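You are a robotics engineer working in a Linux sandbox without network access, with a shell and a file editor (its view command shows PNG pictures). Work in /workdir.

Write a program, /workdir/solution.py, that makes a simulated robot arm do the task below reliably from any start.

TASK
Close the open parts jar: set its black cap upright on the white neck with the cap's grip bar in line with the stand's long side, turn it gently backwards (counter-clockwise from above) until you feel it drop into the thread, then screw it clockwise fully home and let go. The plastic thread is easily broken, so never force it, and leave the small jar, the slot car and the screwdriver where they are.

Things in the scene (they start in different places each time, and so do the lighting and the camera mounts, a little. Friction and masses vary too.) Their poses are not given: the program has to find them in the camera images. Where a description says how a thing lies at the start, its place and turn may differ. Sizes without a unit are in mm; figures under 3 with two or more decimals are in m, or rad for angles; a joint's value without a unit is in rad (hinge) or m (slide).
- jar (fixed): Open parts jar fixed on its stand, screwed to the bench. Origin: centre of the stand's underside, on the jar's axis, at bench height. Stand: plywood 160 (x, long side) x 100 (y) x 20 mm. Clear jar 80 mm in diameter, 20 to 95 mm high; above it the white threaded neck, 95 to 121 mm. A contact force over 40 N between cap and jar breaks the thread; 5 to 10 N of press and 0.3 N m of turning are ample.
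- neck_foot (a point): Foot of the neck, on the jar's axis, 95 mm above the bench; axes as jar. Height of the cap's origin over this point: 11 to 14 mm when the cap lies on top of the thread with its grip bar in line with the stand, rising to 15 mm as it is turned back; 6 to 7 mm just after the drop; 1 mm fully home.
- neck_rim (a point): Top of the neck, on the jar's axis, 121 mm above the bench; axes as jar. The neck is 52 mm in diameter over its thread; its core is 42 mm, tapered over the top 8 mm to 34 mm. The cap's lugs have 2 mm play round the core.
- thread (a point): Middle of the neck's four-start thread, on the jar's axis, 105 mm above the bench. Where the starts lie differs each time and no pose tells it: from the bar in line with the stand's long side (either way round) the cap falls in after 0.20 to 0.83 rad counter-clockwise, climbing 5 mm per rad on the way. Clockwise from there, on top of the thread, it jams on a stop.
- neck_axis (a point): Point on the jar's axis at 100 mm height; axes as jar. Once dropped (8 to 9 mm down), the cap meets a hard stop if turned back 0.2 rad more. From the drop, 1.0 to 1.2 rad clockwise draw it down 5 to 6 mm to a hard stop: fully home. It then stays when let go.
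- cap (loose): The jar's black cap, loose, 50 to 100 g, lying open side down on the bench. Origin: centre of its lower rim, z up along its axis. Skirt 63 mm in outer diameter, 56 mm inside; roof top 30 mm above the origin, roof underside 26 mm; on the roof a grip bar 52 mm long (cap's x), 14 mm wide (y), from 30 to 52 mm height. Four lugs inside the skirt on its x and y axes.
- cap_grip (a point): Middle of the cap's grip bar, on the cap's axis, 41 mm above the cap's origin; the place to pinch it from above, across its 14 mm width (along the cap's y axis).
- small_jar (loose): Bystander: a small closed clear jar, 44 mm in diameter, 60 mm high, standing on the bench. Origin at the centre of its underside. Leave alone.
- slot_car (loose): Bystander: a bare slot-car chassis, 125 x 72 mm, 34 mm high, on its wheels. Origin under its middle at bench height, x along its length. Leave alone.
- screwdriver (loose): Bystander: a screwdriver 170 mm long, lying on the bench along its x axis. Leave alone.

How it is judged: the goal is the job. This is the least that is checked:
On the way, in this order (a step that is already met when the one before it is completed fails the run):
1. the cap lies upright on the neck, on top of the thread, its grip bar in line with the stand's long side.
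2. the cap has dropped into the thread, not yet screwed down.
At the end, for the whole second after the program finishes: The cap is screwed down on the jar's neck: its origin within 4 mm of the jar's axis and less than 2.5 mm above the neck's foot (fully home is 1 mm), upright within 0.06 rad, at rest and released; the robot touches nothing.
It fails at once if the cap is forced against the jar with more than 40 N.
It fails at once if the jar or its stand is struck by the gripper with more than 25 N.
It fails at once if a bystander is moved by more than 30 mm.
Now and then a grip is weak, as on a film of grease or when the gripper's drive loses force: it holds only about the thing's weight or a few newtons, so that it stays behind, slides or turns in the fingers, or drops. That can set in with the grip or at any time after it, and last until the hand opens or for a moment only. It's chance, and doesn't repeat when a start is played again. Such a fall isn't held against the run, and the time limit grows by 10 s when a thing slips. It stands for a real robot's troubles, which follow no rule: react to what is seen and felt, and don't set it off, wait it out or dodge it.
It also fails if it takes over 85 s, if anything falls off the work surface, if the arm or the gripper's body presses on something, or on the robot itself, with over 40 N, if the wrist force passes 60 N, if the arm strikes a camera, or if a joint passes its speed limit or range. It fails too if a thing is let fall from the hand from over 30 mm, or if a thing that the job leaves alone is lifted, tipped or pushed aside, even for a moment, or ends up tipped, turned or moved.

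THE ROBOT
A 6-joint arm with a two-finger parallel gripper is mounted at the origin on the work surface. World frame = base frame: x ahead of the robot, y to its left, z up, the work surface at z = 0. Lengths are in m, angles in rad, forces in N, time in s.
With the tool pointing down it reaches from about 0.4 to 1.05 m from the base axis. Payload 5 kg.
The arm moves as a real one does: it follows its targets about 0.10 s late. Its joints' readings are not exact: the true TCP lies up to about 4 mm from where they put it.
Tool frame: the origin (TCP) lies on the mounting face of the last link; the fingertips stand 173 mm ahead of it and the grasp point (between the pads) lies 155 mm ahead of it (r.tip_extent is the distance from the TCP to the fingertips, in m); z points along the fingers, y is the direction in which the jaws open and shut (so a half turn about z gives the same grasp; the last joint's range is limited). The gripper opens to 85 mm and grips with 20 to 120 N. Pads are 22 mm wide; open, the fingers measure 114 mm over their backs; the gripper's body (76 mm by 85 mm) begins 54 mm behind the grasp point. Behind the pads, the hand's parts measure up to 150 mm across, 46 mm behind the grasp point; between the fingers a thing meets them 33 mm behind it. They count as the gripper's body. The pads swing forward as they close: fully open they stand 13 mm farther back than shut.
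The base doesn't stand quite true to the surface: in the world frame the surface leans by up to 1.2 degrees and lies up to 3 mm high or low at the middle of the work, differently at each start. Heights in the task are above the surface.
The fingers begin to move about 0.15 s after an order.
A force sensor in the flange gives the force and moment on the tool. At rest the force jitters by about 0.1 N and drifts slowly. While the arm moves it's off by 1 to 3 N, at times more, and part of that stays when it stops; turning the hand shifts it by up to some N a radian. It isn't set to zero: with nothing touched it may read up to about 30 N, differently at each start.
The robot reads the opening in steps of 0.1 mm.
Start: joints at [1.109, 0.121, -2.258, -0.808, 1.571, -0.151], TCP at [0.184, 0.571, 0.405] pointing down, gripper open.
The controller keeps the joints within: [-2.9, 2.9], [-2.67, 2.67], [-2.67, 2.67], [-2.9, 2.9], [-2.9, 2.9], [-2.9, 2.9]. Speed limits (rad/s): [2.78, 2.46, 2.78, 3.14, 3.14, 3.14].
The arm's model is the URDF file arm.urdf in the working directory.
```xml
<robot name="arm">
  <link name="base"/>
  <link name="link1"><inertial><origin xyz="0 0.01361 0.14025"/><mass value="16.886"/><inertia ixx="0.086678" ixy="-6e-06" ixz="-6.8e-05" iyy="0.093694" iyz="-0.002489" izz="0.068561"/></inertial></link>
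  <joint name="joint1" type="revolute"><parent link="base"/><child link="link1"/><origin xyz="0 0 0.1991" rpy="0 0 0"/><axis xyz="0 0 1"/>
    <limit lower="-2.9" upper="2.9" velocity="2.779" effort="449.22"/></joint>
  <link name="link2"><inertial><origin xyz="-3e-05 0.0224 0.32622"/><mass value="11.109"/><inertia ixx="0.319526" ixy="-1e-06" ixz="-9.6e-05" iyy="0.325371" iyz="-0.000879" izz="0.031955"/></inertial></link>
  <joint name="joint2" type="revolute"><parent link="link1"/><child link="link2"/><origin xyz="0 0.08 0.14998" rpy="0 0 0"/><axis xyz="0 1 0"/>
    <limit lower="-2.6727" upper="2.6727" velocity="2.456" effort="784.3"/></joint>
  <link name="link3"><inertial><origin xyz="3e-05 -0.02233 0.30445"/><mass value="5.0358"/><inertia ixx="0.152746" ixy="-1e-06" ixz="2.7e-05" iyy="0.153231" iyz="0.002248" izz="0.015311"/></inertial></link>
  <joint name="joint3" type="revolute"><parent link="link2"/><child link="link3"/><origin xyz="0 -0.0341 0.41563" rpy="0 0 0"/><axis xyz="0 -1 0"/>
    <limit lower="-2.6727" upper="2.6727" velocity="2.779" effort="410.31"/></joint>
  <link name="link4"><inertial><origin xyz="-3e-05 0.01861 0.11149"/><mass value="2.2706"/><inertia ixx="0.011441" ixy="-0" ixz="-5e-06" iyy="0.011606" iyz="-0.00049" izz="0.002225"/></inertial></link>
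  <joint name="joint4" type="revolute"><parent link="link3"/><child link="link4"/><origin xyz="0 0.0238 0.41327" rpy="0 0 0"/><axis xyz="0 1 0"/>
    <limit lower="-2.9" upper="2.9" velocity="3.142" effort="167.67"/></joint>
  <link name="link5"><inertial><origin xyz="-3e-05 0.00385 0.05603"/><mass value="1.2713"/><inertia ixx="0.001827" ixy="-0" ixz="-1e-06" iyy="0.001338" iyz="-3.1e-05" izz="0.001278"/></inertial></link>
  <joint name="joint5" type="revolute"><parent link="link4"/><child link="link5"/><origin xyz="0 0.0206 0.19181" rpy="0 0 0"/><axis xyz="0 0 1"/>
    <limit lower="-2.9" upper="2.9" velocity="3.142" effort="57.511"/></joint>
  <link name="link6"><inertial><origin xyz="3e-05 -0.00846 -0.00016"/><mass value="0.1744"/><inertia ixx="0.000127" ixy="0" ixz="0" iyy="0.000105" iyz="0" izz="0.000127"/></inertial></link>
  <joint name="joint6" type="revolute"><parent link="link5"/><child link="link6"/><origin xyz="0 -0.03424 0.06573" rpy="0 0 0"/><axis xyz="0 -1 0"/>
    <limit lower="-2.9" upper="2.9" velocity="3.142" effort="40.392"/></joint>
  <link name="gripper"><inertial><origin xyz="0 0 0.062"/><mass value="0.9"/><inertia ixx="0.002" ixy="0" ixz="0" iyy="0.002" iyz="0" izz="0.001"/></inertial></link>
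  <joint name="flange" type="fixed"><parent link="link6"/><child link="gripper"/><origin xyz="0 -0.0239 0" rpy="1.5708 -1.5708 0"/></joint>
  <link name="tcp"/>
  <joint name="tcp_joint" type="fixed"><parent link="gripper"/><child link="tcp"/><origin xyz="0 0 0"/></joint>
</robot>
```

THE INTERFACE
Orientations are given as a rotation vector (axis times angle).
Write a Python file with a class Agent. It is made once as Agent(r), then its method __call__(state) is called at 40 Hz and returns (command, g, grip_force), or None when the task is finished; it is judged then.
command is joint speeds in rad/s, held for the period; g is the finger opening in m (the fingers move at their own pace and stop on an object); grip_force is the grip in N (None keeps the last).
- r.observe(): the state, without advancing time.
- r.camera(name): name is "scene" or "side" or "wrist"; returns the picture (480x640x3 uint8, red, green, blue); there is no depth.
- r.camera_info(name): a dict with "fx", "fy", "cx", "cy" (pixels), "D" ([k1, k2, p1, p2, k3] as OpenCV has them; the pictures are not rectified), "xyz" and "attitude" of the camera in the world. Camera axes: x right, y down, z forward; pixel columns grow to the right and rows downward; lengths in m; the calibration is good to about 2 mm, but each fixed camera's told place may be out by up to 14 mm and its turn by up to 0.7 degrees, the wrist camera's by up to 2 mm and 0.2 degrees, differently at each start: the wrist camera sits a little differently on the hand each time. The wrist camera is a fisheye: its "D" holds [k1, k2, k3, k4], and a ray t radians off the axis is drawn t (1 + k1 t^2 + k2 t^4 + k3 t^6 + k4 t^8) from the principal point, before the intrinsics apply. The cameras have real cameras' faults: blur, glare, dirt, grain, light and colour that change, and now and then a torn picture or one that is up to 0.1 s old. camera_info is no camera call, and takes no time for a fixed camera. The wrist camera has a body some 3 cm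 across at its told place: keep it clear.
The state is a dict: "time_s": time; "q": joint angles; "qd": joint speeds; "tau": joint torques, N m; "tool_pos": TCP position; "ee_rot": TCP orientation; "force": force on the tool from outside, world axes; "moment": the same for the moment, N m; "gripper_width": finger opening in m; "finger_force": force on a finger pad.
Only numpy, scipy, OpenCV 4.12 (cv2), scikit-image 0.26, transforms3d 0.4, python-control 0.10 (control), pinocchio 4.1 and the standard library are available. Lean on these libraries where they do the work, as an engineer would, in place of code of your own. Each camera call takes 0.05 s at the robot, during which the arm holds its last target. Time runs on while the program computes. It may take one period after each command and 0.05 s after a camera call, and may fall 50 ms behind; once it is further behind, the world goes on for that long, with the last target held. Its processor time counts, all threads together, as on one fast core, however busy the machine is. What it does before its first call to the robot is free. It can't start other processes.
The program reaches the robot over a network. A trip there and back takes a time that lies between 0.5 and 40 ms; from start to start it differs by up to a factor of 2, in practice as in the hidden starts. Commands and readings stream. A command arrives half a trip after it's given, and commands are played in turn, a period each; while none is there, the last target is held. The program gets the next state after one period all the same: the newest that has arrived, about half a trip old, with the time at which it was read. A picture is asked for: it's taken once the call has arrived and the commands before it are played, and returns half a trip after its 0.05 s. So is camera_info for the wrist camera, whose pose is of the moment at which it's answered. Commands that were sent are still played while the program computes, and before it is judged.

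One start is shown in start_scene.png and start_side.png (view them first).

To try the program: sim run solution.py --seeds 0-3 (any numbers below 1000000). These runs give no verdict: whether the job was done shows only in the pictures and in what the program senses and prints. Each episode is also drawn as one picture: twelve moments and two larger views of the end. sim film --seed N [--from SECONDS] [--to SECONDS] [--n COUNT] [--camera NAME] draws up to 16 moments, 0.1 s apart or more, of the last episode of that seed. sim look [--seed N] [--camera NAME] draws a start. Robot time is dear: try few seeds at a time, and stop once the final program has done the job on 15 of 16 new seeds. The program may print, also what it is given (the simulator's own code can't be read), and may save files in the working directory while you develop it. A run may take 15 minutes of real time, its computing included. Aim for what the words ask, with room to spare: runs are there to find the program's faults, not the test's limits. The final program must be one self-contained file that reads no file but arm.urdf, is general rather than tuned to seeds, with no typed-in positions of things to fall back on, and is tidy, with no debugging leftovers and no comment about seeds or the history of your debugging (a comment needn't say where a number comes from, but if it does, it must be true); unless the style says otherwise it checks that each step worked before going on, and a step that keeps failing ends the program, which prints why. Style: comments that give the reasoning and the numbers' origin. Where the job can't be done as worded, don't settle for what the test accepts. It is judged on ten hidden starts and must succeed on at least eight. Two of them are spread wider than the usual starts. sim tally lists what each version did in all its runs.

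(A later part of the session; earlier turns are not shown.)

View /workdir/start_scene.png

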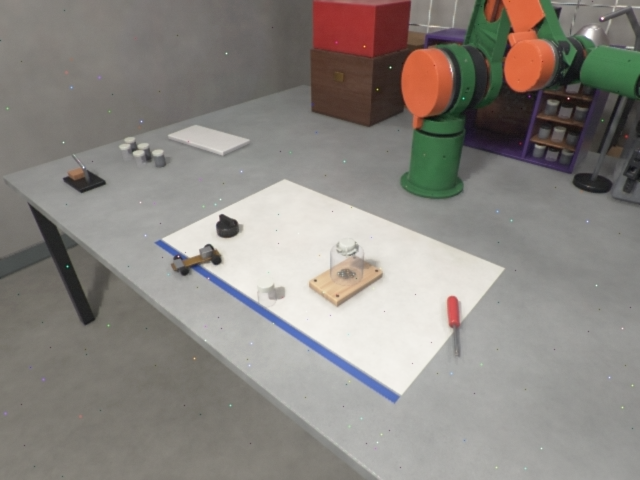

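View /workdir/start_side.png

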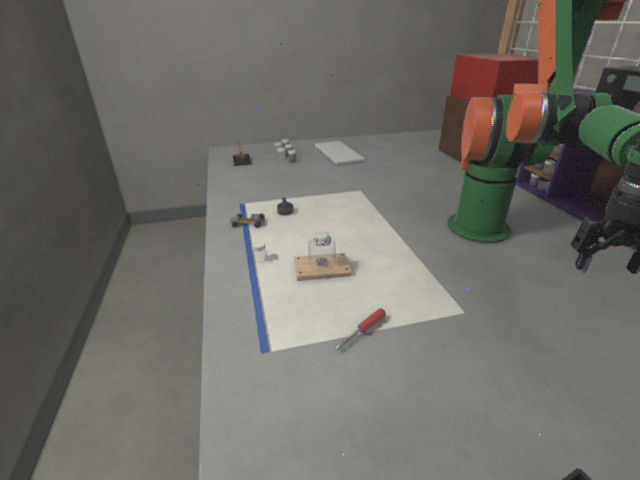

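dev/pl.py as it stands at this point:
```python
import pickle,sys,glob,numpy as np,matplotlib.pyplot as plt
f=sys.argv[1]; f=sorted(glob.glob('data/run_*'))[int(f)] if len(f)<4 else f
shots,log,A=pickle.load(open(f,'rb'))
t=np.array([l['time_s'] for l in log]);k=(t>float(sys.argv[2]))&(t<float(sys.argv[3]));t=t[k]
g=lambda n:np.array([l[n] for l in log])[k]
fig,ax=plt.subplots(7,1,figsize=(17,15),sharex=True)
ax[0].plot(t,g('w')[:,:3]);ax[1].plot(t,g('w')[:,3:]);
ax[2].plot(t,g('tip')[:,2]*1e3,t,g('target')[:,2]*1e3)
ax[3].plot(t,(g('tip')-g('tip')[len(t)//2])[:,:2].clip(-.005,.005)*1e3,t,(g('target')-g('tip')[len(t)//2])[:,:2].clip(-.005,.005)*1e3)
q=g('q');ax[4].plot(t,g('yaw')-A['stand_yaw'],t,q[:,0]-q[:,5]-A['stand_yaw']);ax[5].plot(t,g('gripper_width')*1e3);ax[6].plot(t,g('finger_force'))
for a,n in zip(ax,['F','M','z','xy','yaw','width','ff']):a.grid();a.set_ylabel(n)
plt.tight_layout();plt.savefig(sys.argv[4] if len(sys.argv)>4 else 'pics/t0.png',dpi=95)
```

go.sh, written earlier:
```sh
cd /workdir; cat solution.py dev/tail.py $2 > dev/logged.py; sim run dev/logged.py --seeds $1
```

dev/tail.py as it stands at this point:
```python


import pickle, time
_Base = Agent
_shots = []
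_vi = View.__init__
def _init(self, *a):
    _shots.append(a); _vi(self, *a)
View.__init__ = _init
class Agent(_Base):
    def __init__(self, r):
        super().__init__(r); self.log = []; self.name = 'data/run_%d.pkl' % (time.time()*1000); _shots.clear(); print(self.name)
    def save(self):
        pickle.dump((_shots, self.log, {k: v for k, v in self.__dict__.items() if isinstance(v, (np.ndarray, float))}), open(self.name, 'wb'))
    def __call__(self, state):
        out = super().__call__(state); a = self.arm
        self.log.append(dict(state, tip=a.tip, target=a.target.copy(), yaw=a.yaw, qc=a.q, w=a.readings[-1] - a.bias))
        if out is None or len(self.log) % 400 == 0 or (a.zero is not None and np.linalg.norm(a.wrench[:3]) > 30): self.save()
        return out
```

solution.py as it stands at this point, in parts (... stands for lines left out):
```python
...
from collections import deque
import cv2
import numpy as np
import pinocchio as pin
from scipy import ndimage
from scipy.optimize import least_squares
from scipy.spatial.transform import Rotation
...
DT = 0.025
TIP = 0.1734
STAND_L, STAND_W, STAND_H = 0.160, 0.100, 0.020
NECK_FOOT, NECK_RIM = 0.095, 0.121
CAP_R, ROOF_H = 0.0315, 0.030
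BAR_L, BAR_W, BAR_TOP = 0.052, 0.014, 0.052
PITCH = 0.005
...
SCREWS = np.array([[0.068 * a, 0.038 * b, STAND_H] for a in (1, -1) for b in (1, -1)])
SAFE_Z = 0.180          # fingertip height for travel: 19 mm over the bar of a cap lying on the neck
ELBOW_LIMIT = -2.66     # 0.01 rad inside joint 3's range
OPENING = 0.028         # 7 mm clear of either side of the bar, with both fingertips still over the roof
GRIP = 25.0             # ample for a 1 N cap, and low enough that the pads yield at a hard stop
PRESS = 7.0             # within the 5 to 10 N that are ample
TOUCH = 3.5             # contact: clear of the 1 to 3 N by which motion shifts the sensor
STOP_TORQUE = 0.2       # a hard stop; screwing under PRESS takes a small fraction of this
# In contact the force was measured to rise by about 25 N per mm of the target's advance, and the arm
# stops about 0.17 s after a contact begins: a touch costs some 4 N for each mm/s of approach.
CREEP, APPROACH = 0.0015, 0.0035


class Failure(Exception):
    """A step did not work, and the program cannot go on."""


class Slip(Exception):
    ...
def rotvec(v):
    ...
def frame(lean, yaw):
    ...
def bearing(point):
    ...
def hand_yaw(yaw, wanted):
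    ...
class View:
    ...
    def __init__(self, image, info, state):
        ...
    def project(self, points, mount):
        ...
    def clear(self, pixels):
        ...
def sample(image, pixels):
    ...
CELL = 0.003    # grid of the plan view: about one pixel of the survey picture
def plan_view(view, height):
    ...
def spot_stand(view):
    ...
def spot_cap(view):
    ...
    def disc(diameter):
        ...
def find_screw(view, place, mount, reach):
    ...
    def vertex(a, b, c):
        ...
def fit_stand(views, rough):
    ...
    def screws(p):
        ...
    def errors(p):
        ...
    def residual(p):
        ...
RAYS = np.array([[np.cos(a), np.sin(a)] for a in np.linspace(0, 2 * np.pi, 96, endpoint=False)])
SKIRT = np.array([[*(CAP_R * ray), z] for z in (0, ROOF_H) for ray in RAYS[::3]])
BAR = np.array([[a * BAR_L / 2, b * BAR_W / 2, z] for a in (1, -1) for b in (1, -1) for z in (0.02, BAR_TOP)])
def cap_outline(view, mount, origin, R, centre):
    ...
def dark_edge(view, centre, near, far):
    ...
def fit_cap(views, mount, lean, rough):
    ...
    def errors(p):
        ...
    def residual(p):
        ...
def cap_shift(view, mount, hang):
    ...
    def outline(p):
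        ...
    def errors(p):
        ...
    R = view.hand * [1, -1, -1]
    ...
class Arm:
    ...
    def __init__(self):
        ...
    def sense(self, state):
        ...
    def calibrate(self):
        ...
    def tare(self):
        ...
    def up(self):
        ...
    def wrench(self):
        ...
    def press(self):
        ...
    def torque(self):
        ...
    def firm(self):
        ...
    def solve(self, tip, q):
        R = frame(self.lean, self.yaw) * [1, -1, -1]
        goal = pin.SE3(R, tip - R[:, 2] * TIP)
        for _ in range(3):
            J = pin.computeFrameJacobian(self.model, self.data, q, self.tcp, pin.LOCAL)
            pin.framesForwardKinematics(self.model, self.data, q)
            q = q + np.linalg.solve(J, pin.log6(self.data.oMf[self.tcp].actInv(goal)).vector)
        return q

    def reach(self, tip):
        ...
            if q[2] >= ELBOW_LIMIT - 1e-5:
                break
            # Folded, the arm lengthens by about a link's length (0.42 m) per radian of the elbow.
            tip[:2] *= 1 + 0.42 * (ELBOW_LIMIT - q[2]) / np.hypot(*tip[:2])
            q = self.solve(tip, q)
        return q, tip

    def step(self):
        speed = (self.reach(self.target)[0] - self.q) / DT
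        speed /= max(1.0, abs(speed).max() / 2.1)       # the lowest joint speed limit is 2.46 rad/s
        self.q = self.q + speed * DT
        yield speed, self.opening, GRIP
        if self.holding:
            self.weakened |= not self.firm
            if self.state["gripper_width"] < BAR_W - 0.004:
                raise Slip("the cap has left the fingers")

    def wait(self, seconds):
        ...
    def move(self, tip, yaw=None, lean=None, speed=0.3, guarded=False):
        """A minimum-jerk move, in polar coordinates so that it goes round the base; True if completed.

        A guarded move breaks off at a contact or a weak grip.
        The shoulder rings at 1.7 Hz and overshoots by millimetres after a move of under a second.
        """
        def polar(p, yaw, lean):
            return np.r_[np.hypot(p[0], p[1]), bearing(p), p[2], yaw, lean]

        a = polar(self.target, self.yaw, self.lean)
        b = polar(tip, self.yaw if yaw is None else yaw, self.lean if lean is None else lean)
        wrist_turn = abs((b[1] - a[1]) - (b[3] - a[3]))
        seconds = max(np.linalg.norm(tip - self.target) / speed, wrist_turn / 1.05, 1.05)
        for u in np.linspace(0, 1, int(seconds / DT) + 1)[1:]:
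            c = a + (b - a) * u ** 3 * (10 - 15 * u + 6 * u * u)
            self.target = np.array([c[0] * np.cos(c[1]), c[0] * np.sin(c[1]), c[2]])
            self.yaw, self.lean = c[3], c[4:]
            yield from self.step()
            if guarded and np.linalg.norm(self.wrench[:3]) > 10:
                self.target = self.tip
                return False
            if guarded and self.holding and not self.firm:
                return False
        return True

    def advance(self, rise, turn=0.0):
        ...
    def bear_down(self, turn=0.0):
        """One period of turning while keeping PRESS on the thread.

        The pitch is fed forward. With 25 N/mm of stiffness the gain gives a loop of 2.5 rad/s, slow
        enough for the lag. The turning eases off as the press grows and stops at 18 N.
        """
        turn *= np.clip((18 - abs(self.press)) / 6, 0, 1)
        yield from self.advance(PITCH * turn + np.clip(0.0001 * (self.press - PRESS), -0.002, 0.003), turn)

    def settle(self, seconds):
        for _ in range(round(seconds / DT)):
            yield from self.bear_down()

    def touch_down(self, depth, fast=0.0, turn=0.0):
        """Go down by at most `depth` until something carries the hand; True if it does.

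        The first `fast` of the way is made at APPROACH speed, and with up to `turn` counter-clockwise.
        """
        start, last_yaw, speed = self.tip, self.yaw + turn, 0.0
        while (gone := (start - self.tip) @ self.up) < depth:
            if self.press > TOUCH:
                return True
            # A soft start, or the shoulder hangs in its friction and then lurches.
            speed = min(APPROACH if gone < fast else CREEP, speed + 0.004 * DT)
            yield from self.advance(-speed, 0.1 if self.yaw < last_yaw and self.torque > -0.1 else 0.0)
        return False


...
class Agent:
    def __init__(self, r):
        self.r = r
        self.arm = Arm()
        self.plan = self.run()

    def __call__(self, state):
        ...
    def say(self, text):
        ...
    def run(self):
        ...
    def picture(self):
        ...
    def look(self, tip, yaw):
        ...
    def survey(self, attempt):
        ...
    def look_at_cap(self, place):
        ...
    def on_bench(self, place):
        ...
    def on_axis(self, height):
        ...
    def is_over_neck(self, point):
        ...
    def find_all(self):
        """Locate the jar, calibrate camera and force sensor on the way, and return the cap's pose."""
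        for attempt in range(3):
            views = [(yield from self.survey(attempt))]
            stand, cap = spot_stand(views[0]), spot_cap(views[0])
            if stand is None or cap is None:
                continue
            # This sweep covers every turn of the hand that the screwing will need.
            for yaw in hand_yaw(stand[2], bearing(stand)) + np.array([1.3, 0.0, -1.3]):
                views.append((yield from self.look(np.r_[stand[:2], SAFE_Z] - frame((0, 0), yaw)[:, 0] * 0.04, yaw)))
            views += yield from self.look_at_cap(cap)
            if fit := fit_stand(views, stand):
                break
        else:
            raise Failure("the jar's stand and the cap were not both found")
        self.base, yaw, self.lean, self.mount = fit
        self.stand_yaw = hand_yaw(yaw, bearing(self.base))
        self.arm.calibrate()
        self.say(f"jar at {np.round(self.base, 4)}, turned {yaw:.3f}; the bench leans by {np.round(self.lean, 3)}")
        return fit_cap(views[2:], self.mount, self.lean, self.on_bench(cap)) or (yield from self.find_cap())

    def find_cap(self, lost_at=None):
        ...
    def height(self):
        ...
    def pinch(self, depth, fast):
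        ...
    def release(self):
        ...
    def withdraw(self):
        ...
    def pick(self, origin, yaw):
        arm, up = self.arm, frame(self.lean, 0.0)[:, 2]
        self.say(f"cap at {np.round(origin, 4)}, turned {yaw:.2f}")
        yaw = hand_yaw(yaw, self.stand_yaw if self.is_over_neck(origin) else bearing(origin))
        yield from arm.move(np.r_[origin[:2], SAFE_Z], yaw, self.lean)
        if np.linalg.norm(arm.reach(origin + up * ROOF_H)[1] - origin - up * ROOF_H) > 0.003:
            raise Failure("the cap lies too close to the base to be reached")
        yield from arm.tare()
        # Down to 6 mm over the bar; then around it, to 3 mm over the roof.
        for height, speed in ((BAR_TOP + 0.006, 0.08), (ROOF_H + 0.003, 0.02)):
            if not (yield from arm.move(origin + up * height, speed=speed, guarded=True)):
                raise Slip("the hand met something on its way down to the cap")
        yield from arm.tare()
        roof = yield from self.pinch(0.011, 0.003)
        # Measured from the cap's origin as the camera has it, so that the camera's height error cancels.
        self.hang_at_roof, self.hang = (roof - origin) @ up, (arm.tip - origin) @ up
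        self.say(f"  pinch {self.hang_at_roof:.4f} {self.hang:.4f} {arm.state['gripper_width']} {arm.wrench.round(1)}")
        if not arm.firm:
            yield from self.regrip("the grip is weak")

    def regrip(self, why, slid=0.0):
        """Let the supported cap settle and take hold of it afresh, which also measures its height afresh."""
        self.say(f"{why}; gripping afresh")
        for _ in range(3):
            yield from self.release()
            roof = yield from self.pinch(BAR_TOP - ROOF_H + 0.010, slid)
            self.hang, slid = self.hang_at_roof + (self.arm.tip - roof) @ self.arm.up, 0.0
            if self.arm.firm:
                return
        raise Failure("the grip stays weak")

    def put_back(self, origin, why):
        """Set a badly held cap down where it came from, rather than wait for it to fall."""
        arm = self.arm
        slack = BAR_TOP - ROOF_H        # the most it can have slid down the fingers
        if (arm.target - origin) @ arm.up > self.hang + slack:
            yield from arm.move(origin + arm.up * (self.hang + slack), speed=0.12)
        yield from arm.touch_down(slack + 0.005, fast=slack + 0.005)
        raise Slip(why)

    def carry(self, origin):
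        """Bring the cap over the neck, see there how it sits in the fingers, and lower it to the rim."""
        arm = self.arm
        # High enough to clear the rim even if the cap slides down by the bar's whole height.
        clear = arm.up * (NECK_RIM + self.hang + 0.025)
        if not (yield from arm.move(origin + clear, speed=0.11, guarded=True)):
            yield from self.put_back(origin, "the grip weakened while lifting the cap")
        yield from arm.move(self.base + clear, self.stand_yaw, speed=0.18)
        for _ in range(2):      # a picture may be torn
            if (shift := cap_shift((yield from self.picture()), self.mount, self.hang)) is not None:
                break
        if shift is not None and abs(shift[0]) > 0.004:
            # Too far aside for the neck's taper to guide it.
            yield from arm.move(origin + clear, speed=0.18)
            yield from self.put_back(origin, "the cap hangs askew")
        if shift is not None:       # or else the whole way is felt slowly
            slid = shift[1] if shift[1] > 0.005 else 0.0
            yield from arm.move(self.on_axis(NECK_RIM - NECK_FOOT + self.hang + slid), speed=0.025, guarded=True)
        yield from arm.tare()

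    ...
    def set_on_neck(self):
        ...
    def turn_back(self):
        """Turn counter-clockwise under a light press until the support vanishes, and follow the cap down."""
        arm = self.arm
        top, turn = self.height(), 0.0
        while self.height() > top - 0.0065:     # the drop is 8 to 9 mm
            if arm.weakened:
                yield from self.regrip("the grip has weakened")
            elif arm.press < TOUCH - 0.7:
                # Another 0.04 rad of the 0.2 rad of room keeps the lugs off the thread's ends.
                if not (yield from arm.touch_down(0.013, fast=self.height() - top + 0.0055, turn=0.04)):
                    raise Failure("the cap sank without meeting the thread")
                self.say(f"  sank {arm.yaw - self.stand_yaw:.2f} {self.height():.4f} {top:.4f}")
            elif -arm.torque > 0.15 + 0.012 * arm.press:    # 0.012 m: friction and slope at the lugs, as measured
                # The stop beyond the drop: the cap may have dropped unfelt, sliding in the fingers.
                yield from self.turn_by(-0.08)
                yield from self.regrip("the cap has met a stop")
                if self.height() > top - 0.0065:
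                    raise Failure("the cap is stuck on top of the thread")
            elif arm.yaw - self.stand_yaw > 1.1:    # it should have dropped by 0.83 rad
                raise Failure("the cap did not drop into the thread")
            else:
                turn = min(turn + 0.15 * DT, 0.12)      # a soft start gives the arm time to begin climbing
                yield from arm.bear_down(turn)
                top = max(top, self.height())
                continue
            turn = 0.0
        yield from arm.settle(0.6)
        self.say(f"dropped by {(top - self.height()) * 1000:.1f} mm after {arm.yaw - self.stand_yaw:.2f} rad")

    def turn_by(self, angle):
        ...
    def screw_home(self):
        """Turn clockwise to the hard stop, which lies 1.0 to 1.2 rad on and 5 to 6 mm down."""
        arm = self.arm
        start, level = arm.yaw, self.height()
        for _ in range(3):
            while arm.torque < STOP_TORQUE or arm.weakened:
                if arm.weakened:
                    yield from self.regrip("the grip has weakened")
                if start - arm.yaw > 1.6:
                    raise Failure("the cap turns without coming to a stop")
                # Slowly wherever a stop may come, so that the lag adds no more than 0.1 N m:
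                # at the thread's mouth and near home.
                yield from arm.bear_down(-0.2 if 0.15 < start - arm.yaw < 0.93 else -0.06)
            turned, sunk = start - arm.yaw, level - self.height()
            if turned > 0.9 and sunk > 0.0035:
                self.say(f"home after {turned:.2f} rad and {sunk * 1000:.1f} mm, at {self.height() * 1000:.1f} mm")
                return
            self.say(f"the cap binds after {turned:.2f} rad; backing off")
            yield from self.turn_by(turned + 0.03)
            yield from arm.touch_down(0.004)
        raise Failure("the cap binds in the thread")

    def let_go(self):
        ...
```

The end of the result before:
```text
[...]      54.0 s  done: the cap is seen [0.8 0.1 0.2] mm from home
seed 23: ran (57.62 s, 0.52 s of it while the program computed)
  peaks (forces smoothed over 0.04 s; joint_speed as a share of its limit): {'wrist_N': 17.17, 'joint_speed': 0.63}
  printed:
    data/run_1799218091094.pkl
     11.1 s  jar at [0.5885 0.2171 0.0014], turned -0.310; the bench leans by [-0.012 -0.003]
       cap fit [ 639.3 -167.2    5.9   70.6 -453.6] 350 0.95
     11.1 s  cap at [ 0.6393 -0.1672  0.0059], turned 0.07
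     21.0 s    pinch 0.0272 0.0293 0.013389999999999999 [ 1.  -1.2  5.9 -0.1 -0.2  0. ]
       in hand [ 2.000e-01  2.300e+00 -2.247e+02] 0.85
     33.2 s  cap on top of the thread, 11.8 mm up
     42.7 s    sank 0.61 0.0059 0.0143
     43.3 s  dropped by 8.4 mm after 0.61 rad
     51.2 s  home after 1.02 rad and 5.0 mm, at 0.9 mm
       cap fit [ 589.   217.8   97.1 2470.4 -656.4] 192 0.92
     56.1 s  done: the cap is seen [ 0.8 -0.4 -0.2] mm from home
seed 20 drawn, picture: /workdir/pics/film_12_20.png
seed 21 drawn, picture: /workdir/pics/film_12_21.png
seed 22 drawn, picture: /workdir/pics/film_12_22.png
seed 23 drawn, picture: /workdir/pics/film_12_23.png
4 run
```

```bash
cd /workdir; sed -i "s/'data\/run_%d.pkl' % (time.time()\*1000)/'data\/run_%d_%s.pkl' % (time.time()*1000, __import__('os').urandom(2).hex())/" dev/tail.py; python dev/pl.py -1 26 51.8; python dev/pl.py -2 26 50.5 pics/t1.png
```

View /workdir/pics/t0.png

View /workdir/pics/t1.png

View /workdir/pics/film_12_20.png

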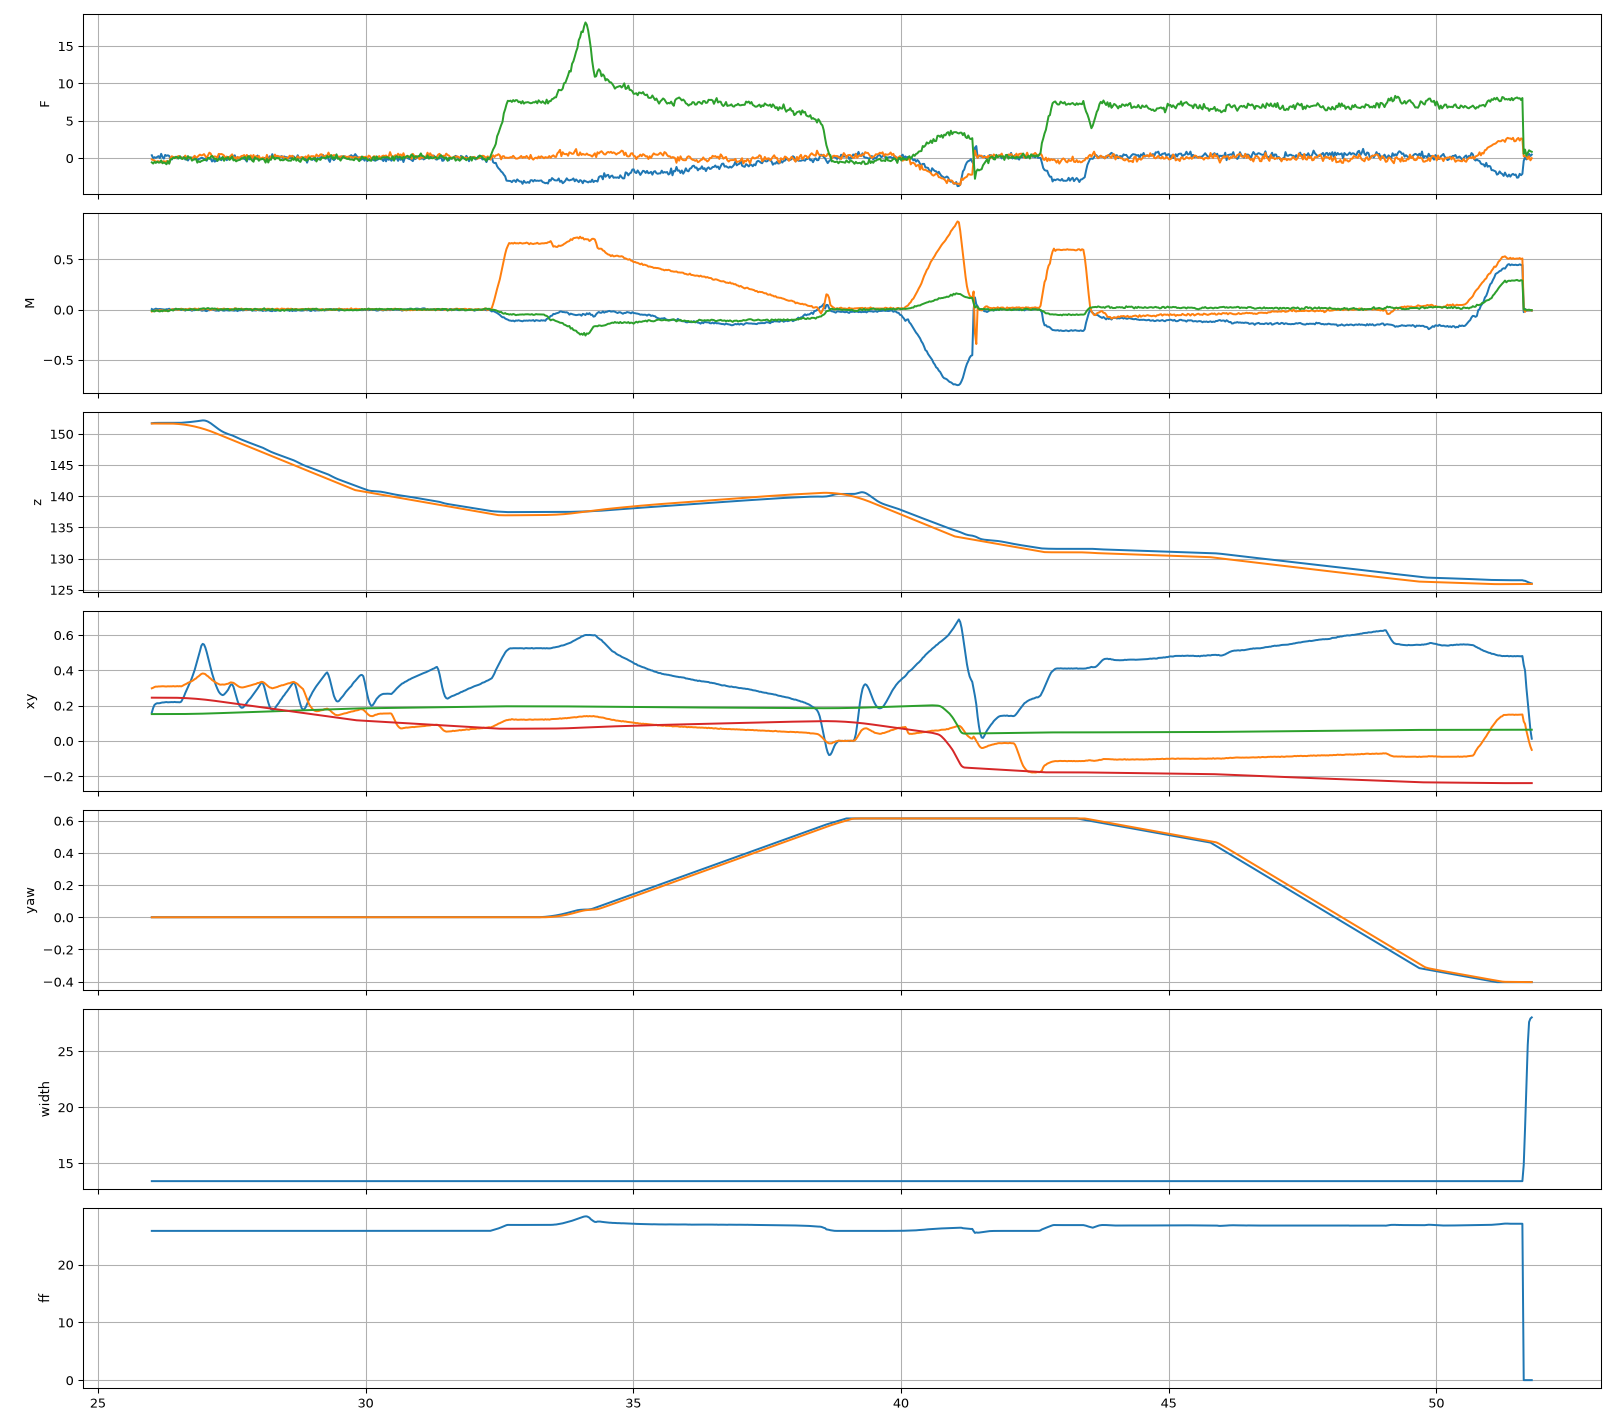

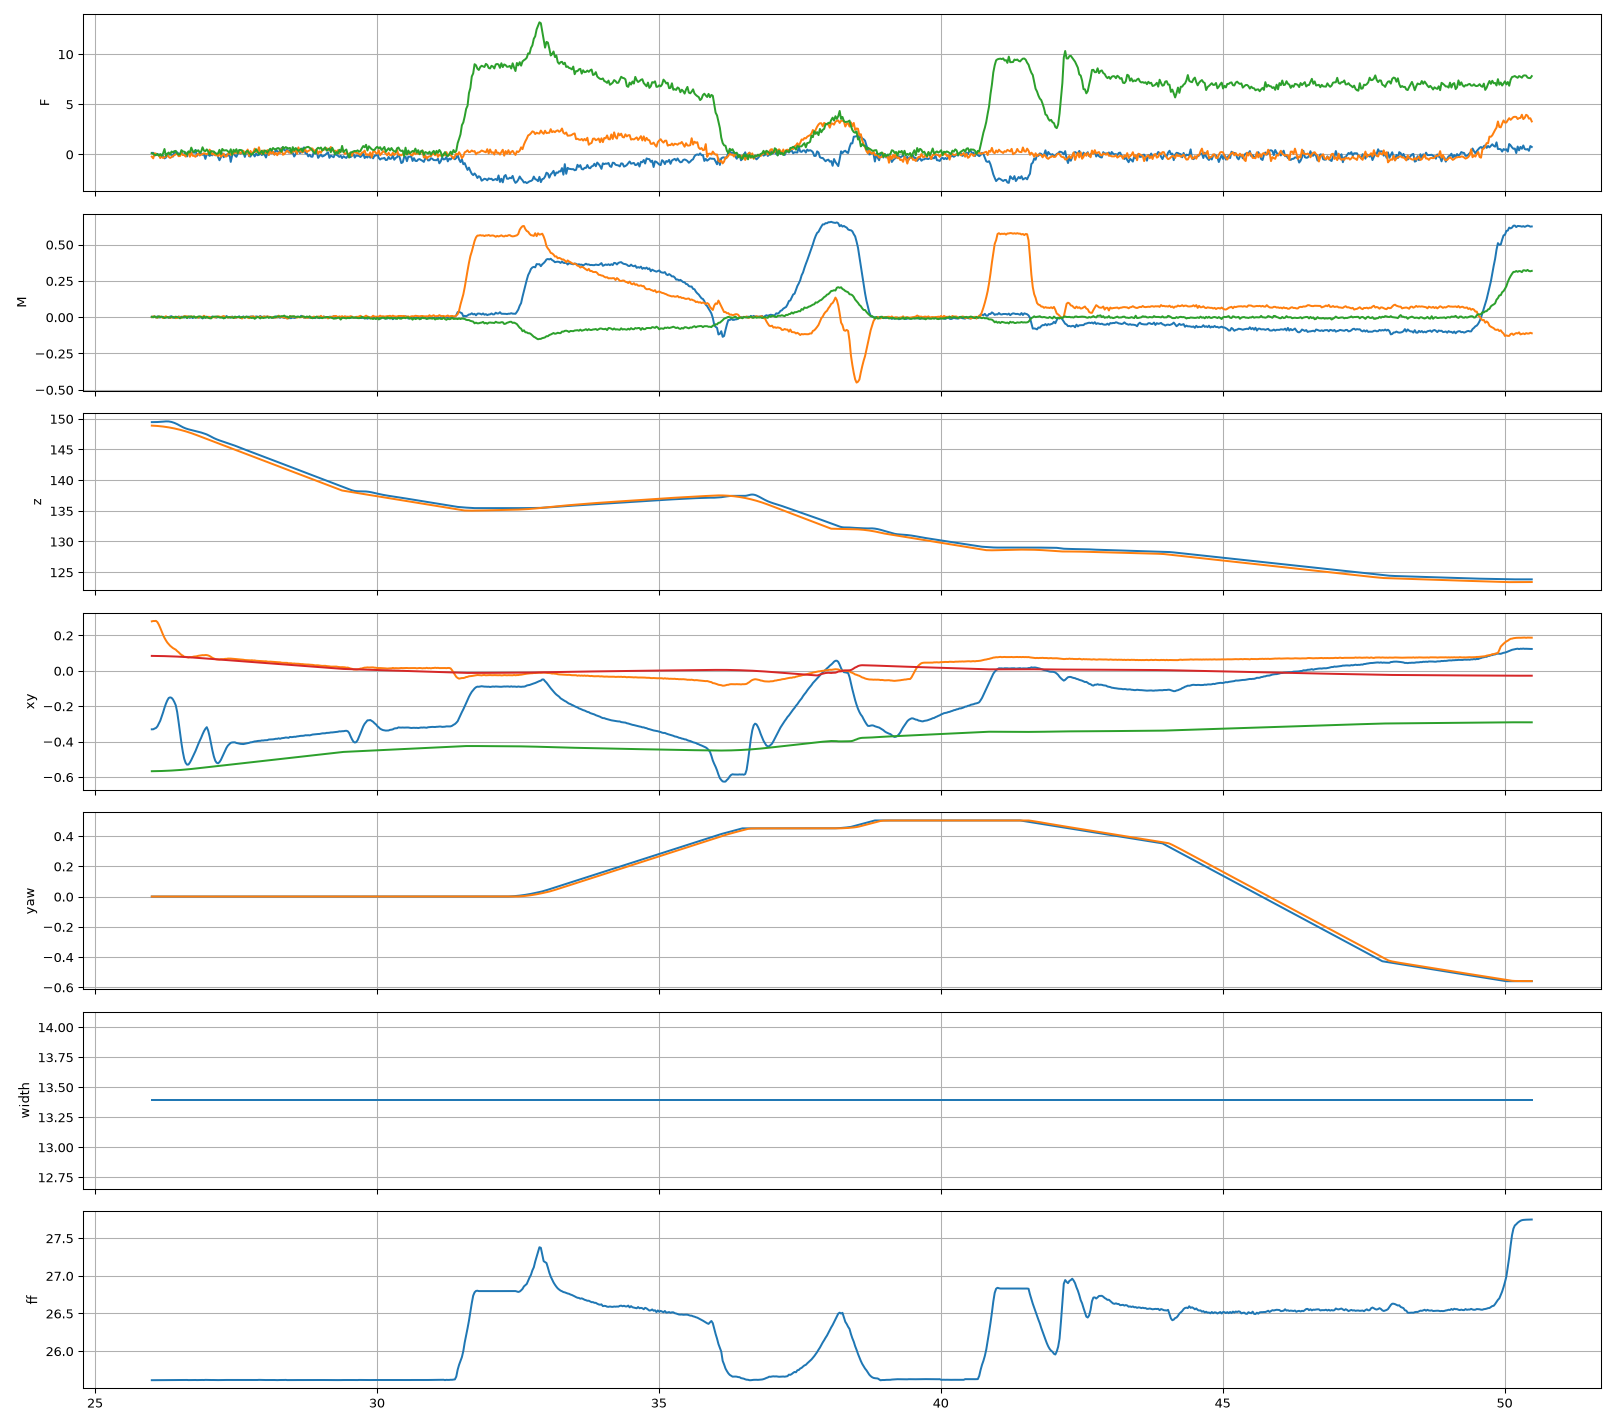

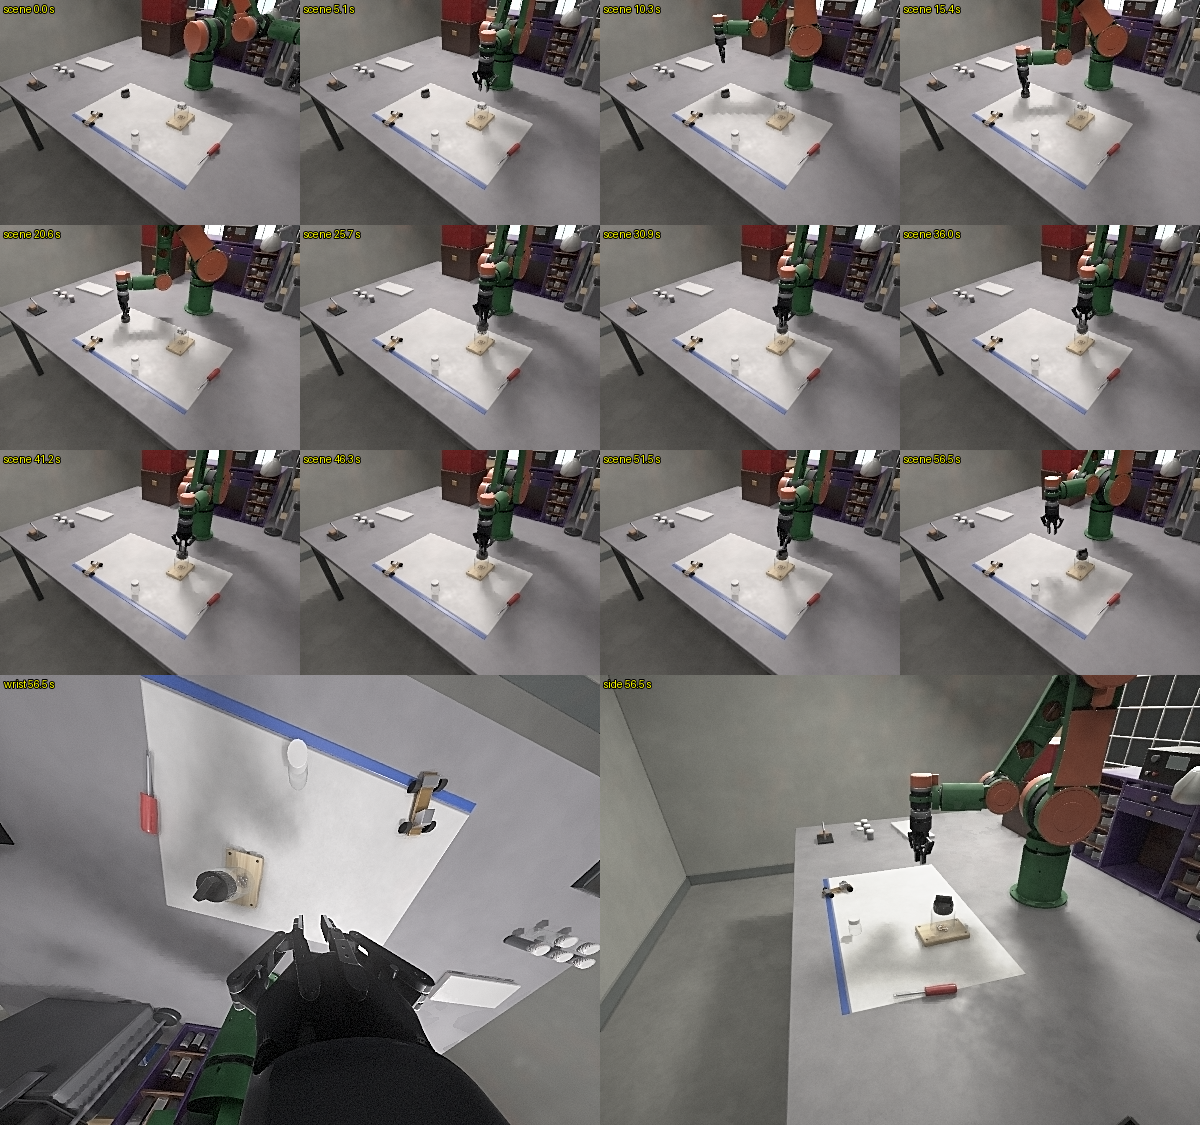

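```bash
cd /workdir; cat > dev/h.py <<'EOF'
import pickle,glob,numpy as np,cv2
import matplotlib.pyplot as plt
import sys; sys.path.insert(0,'.')
import solution as S
from scipy.spatial.transform import Rotation as Ro
K=np.array([[432.27,0,321.58],[0,431.83,240.52],[0,0,1]]);D=np.array([-5.334e-02,6.130e-02,9e-05,2.3e-04,-2.032e-02])
from scipy.optimize import minimize
d=pickle.load(open(sorted(glob.glob('data/p0*pkl'))[0],'rb'));im0,i=d['scene']
C=np.array([[.287,.378,0],[.812,.378,0],[.812,-.412,0],[.287,-.412,0]])
# mat outline: three plain sides, and the blue stripe
u=np.linspace(.03,.97,40)[:,None]
E=[];N=[]
for a,b,n in((0,1,(0,1,0)),(2,3,(0,-1,0)),(3,0,(-1,0,0))):E.append(C[a]*(1-u)+C[b]*u);N.append(np.tile(n,(40,1)))
E=np.vstack(E);N=np.vstack(N);B=np.array([.802,.378,0])*(1-u)+np.array([.802,-.40,0])*u
class V:
    def __init__(s,im,p): s.image=im;s.p=p
    def project(s,P,m=None):
        return cv2.projectPoints((P.reshape(-1,3)-s.p[:3])@Ro.from_rotvec(s.p[3:]).as_matrix(),np.zeros(3),np.zeros(3),K,D)[0].reshape(*P.shape[:-1],2)
    def clear(s,p): return (p[...,0]>0)&(p[...,0]<640)&(p[...,1]>150)&(p[...,1]<480)
res=[];rng=np.random.default_rng(0)
for f in sorted(glob.glob('data/looks/*png')):
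    im=cv2.imread(f)[...,::-1].copy();g=np.log(im.mean(2)+5).astype('f4');bl=np.log((im[...,2]+5.)/(im[...,0]+5.)).astype('f4');bl-=np.median(bl)
    p=np.r_[1.25,.56,.7,i['attitude']];p0=p.copy()
    for sg in(10,5,2,1):
        G=cv2.GaussianBlur(g,(0,0),sg);Bl=cv2.GaussianBlur(bl,(0,0),sg)
        from scipy.ndimage import map_coordinates as mc
        def c(x):
            v=V(im,p0+x*.01);s=lambda I,P:mc(I,v.project(P)[:,::-1].T,order=1)
            return -np.tanh(5*(s(G,E-N*.003*sg)-s(G,E+N*.003*sg))).mean()-np.tanh(sg*s(Bl,B)).mean()*.5+1e-4*x@x
        p=p0+minimize(c,(p-p0)*100,method='BFGS',options=dict(eps=.03,maxiter=40)).x*.01
    v=V(im,p);st=S.spot_stand(v);cp=S.spot_cap(v)
    res.append([*(st if st is not None else [np.nan]*3),*(cp if cp is not None else [np.nan]*2)])
res=np.array(res);plt.figure(figsize=(9,11));plt.plot(res[:,0],res[:,1],'bo',res[:,3],res[:,4],'ko')
a=np.linspace(-.8,.7,50);plt.plot(.463*np.cos(a),.463*np.sin(a),'b',.445*np.cos(a),.445*np.sin(a),'k');plt.axis('equal');plt.grid();plt.savefig('pics/t0.png',dpi=80)
print(np.sort(np.hypot(res[:,0],res[:,1]))[:8],np.sort(np.hypot(res[:,3],res[:,4]))[:8],np.sort(res[:,2]).round(2),np.sort(np.hypot(*(res[:,:2]-res[:,3:]).T))[:6])
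EOF
python dev/h.py
```

View /workdir/pics/t0.png

```text
[0.42997907 0.476      0.47695702 0.4788528  0.48001667 0.48870953
 0.48936898 0.48951915] [0.43971354 0.45651396 0.45933104 0.4606973  0.46924301 0.47270498
 0.47545452 0.47724312] [-0.42 -0.37 -0.37 -0.37 -0.32 -0.32 -0.32 -0.32 -0.32 -0.27 -0.27 -0.27
 -0.27 -0.27 -0.27 -0.27 -0.22 -0.17 -0.17 -0.17 -0.17 -0.12 -0.12 -0.12
 -0.12 -0.07 -0.07 -0.02 -0.02 -0.02  0.03  0.03  0.03  0.08  0.08  0.08
  0.08  0.08  0.13  0.13  0.13  0.13  0.13  0.13  0.13  0.18  0.18  0.18
  0.23  0.23  0.28  0.28  0.28  0.33  0.33  0.33  0.33  0.33  0.38  0.38] [0.16009997 0.16335544 0.18124569 0.18223611 0.19185932 0.20402206]
```

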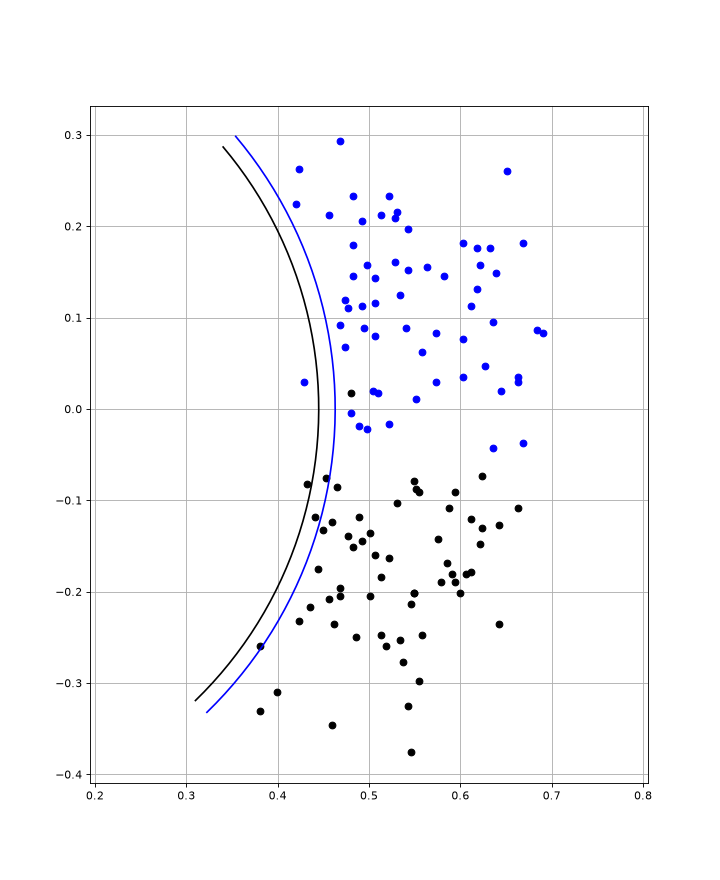

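```bash
cd /workdir; echo "
for k in list(np.argsort(np.hypot(res[:,0],res[:,1]))[:2])+list(np.argsort(np.hypot(res[:,3],res[:,4]))[:2])+list(np.argsort(res[:,3])[:2])+list(np.argsort(res[:,4])[:1]): print(100+k,res[k].round(3))" >> dev/h.py; python dev/h.py | tail -7
python - <<'EOF'
s=open('solution.py').read()
def rep(a,b):
    global s
    assert s.count(a)==1,(s.count(a),a); s=s.replace(a,b)
rep('CREEP, APPROACH = 0.0015, 0.0035','CREEP, APPROACH = 0.0018, 0.004')
rep('''        enough for the lag. The turning eases off as the press grows and stops at 18 N.
        """
        turn *= np.clip((18 - abs(self.press)) / 6, 0, 1)
        yield from self.advance(PITCH * turn + np.clip(0.0001 * (self.press - PRESS), -0.002, 0.003), turn)
''','''        enough for the lag. The turning eases off from 9 N and stops at 13 N, while a climb goes on:
        on reversing, the joints take about 0.5 mm to get through their friction.
        """
        eased = turn * np.clip((13 - abs(self.press)) / 4, 0, 1)
        rise = PITCH * max(turn, eased) + np.clip(0.0001 * (self.press - PRESS), -0.002, 0.003)
        yield from self.advance(rise, eased)
''')
rep('''    def touch_down(self, depth, fast=0.0, turn=0.0):
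        """Go down by at most `depth` until something carries the hand; True if it does.

        The first `fast` of the way is made at APPROACH speed, and with up to `turn` counter-clockwise.
''','''    def touch_down(self, depth, fast=0.0, approach=APPROACH, turn=0.0):
        """Go down by at most `depth` until something carries the hand; True if it does.

        The first `fast` of the way is made at `approach` speed, the rest at CREEP. Meanwhile the hand
        turns slowly counter-clockwise by up to `turn`, if nothing resists.
''')
rep('''min(APPROACH if gone < fast else CREEP, speed + 0.004 * DT)
            yield from self.advance(-speed, 0.1 if''','''min(approach if gone < fast else CREEP, speed + 0.006 * DT)
            yield from self.advance(-speed, 0.05 if''')
rep('''                # Another 0.04 rad of the 0.2 rad of room keeps the lugs off the thread's ends.
''','''                # The lugs rub down the thread's ends unless they turn on, by half the 0.2 rad of room.
''')
rep("turn=0.04)","turn=0.09)")
rep("turn = min(turn + 0.15 * DT, 0.12)      #","turn = min(turn + 0.15 * DT, 0.14)      #")
rep('''        seconds = max(np.linalg.norm(tip - self.target) / speed, wrist_turn / 1.05, 1.05)
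''','''        way = np.linalg.norm(tip - self.target)
        seconds = max(way / speed, wrist_turn / 1.05, 1.05 if way > 0.004 else 0.6)
''')
rep("The shoulder rings at 1.7 Hz and overshoots by millimetres after a move of under a second.","The shoulder rings at 1.7 Hz, so all but the tiniest moves take over a second.")
rep("# Down to 6 mm over the bar; then around it, to 3 mm over the roof.","# Down to 6 mm over the bar; then around it, to 3 mm over the roof as the camera has it.")
rep("self.pinch(0.011, 0.003)","self.pinch(0.011, fast=0.003 if self.is_over_neck(origin) else 0.011)")
rep('''        self.say(f"{why}; gripping afresh")
        for _ in range(3):
            yield from self.release()''','''        self.say(f"{why}; gripping afresh")
        while self.regrips < 6:
            self.regrips += 1
            yield from self.release()''')
rep('raise Failure("the grip stays weak")','raise Failure("the grip keeps failing")')
rep("        self.arm = Arm()\n","        self.arm = Arm()\n        self.regrips = 0\n")
a=s.index('    def put_back(');b=s.index('        yield from arm.move(self.base + clear')
s=s[:a]+'''    def put_back(self, origin):
        """Set a badly held cap down where it came from; returns how far it had slid down the fingers."""
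        arm = self.arm
        slack = BAR_TOP - ROOF_H        # the most it can have slid
        if (arm.target - origin) @ arm.up > self.hang + slack:
            yield from arm.move(origin + arm.up * (self.hang + slack), speed=0.12)
        # The bench stands a brisker touch than the thread.
        yield from arm.touch_down(slack + 0.005, fast=slack + 0.005, approach=0.006)
        return (arm.tip - origin) @ arm.up - self.hang

    def carry(self, origin):
        """Bring the cap over the neck, see there how it sits in the fingers, and lower it to the rim."""
        arm = self.arm
        # High enough to clear the rim even if the cap slides down by the bar's whole height.
        clear = arm.up * (NECK_RIM + self.hang + 0.025)
        while not (yield from arm.move(origin + clear, speed=0.11, guarded=True)):
            yield from self.regrip("the cap was not held firmly in the lift", (yield from self.put_back(origin)))
'''+s[b:]
rep('''            yield from self.put_back(origin, "the cap hangs askew")
''','''            yield from self.put_back(origin)
            raise Slip("the cap hung askew in the fingers")
''')
rep("arm.bear_down(-0.2 if 0.15 < start - arm.yaw < 0.93 else -0.06)","arm.bear_down(-0.25 if 0.12 < start - arm.yaw < 0.95 else -0.07)")
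rep("so that the lag adds no more than 0.1 N m:","so that the lag adds only about 0.1 N m:")
rep('''        self.say(f"jar at''','''        if not self.arm.can_reach(self.on_axis(ROOF_H)):
            raise Failure("the jar stands too close to the base for the elbow's range")
        self.say(f"jar at''')
rep('''        if np.linalg.norm(arm.reach(origin + up * ROOF_H)[1] - origin - up * ROOF_H) > 0.003:
            raise Failure("the cap lies too close to the base to be reached")''','''        if not arm.can_reach(origin + up * ROOF_H):
            raise Failure("the cap lies too close to the base for the elbow's range")''')
rep('''    def step(self):''','''    def can_reach(self, tip):
        return np.linalg.norm(self.reach(tip)[1] - tip) < 0.002

    def step(self):''')
rep("        for _ in range(3):\n            J =","        for _ in range(10):\n            J =")
rep('''            q = q + np.linalg.solve(J, pin.log6(self.data.oMf[self.tcp].actInv(goal)).vector)
''','''            error = pin.log6(self.data.oMf[self.tcp].actInv(goal)).vector
            q = q + np.linalg.solve(J, error)
            if np.linalg.norm(error) < 1e-4:
                break
''')
open('solution.py','w').write(s)
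EOF
```

```text
156 [ 0.429  0.029 -0.371  0.594 -0.091]
139 [ 0.42   0.224 -0.321  0.501 -0.205]
119 [ 0.495  0.089 -0.321  0.432 -0.082]
141 [ 0.603  0.077 -0.271  0.441 -0.118]
103 [ 0.474  0.068  0.279  0.381 -0.331]
146 [ 0.552  0.011 -0.171  0.381 -0.259]
151 [ 0.603  0.182  0.129  0.546 -0.376]
```

```bash
cd /workdir; python - <<'EOF'
s=open('solution.py').read()
def rep(a,b):
    global s
    assert s.count(a)==1,(s.count(a),a); s=s.replace(a,b)
rep('''        if not self.arm.can_reach(self.on_axis(ROOF_H)):
            raise Failure("the jar stands too close to the base for the elbow's range")
''','')
rep('''        if not arm.can_reach(origin + up * ROOF_H):
            raise Failure("the cap lies too close to the base for the elbow's range")''','''        for thing, tip in (("cap", origin + up * ROOF_H), ("jar", self.on_axis(ROOF_H))):
            if not arm.can_reach(tip):
                raise Failure(f"the {thing} is too close to the base for the elbow's range")''')
open('solution.py','w').write(s)
EOF
bash dev/go.sh 156,119,103,151
```

```text
seed 156: ran (14.95 s, 0.34 s of it while the program computed)
  peaks (forces smoothed over 0.04 s; joint_speed as a share of its limit): {'wrist_N': 1.56, 'joint_speed': 0.63}
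  printed:
    data/run_1799218750163_4264.pkl
     11.1 s  jar at [ 0.4229  0.0152 -0.0014], turned -0.347; the bench leans by [-0.008 -0.   ]
       cap fit [ 5.9890e+02 -9.8900e+01 -8.0000e-01  1.5059e+03 -1.6370e+02] 384 0.9
     11.1 s  cap at [ 0.5989 -0.0989 -0.0008], turned 1.51
     13.1 s  stopped: the jar is too close to the base for the elbow's range
seed 119: ran (58.63 s, 0.5 s of it while the program computed)
  peaks (forces smoothed over 0.04 s; joint_speed as a share of its limit): {'wrist_N': 15.62, 'joint_speed': 0.63}
  printed:
    data/run_1799218752117_69c2.pkl
     10.9 s  jar at [ 4.942e-01  8.130e-02 -2.000e-04], turned -0.285; the bench leans by [ 0.002 -0.   ]
       cap fit [ 4.4530e+02 -8.2300e+01 -1.3000e+00  2.4728e+03 -2.3910e+02] 384 0.92
     10.9 s  cap at [ 0.4453 -0.0823 -0.0013], turned 2.47
     18.8 s    pinch 0.0280 0.0302 0.013389999999999999 [-1.1 -0.3 13.4  0.1  0.2  0. ]
     18.8 s  the cap was not held firmly in the lift; gripping afresh
     22.0 s  the cap was not held firmly in the lift; gripping afresh
       in hand [  -0.3   -0.3 -188.8] 0.76
     36.4 s  cap on top of the thread, 9.6 mm up
     44.8 s    sank 0.72 0.0043 0.0123
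     45.4 s  dropped by 8.1 mm after 0.72 rad
     52.1 s  home after 1.07 rad and 5.2 mm, at -1.0 mm
       cap fit [ 494.3   80.2   95.9 2557.  -615.4] 192 0.96
     57.1 s  done: the cap is seen [ 0.2 -1.   0. ] mm from home
seed 103: ran (14.31 s, 0.31 s of it while the program computed)
  peaks (forces smoothed over 0.04 s; joint_speed as a share of its limit): {'wrist_N': 1.58, 'joint_speed': 0.62}
  printed:
    data/run_1799218750285_2e63.pkl
     11.1 s  jar at [ 0.4596  0.0558 -0.0041], turned 0.284; the bench leans by [-0.004 -0.003]
       cap fit [ 390.6 -337.6   -5.   149.7 -450.8] 288 0.92
     11.1 s  cap at [ 0.3906 -0.3376 -0.005 ], turned 0.15
     12.4 s  stopped: the jar is too close to the base for the elbow's range
seed 151: ran (53.41 s, 0.43 s of it while the program computed)
  peaks (forces smoothed over 0.04 s; joint_speed as a share of its limit): {'wrist_N': 14.01, 'joint_speed': 0.63}
  printed:
    data/run_1799218750161_36bb.pkl
     11.0 s  jar at [ 0.6002  0.1772 -0.0037], turned 0.145; the bench leans by [-0.007 -0.007]
       cap fit [ 5.573e+02 -3.750e+02  4.000e-01  1.850e+02 -3.761e+02] 245 0.84
     11.0 s  cap at [ 5.573e-01 -3.750e-01  4.000e-04], turned 0.19
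     18.7 s    pinch 0.0279 0.0302 0.013389999999999999 [ 1.6 -0.1  7.3  0.1 -0.3 -0. ]
       in hand [ 1.500e+00  3.000e-01 -4.441e+02] 0.88
     30.6 s  cap on top of the thread, 12.4 mm up
     35.2 s    sank 0.46 0.0138 0.0142
     38.9 s    sank 0.62 0.0067 0.0142
     39.5 s  dropped by 7.6 mm after 0.62 rad
     47.0 s  home after 1.11 rad and 5.7 mm, at 0.9 mm
       cap fit [ 599.7  178.1   92.6 2785.9 -644.6] 192 0.85
     51.9 s  done: the cap is seen [0.1 0.2 0.3] mm from home
seed 103 drawn, picture: /workdir/pics/film_16_103.png
seed 119 drawn, picture: /workdir/pics/film_16_119.png
seed 151 drawn, picture: /workdir/pics/film_16_151.png
seed 156 drawn, picture: /workdir/pics/film_16_156.png
4 run
```

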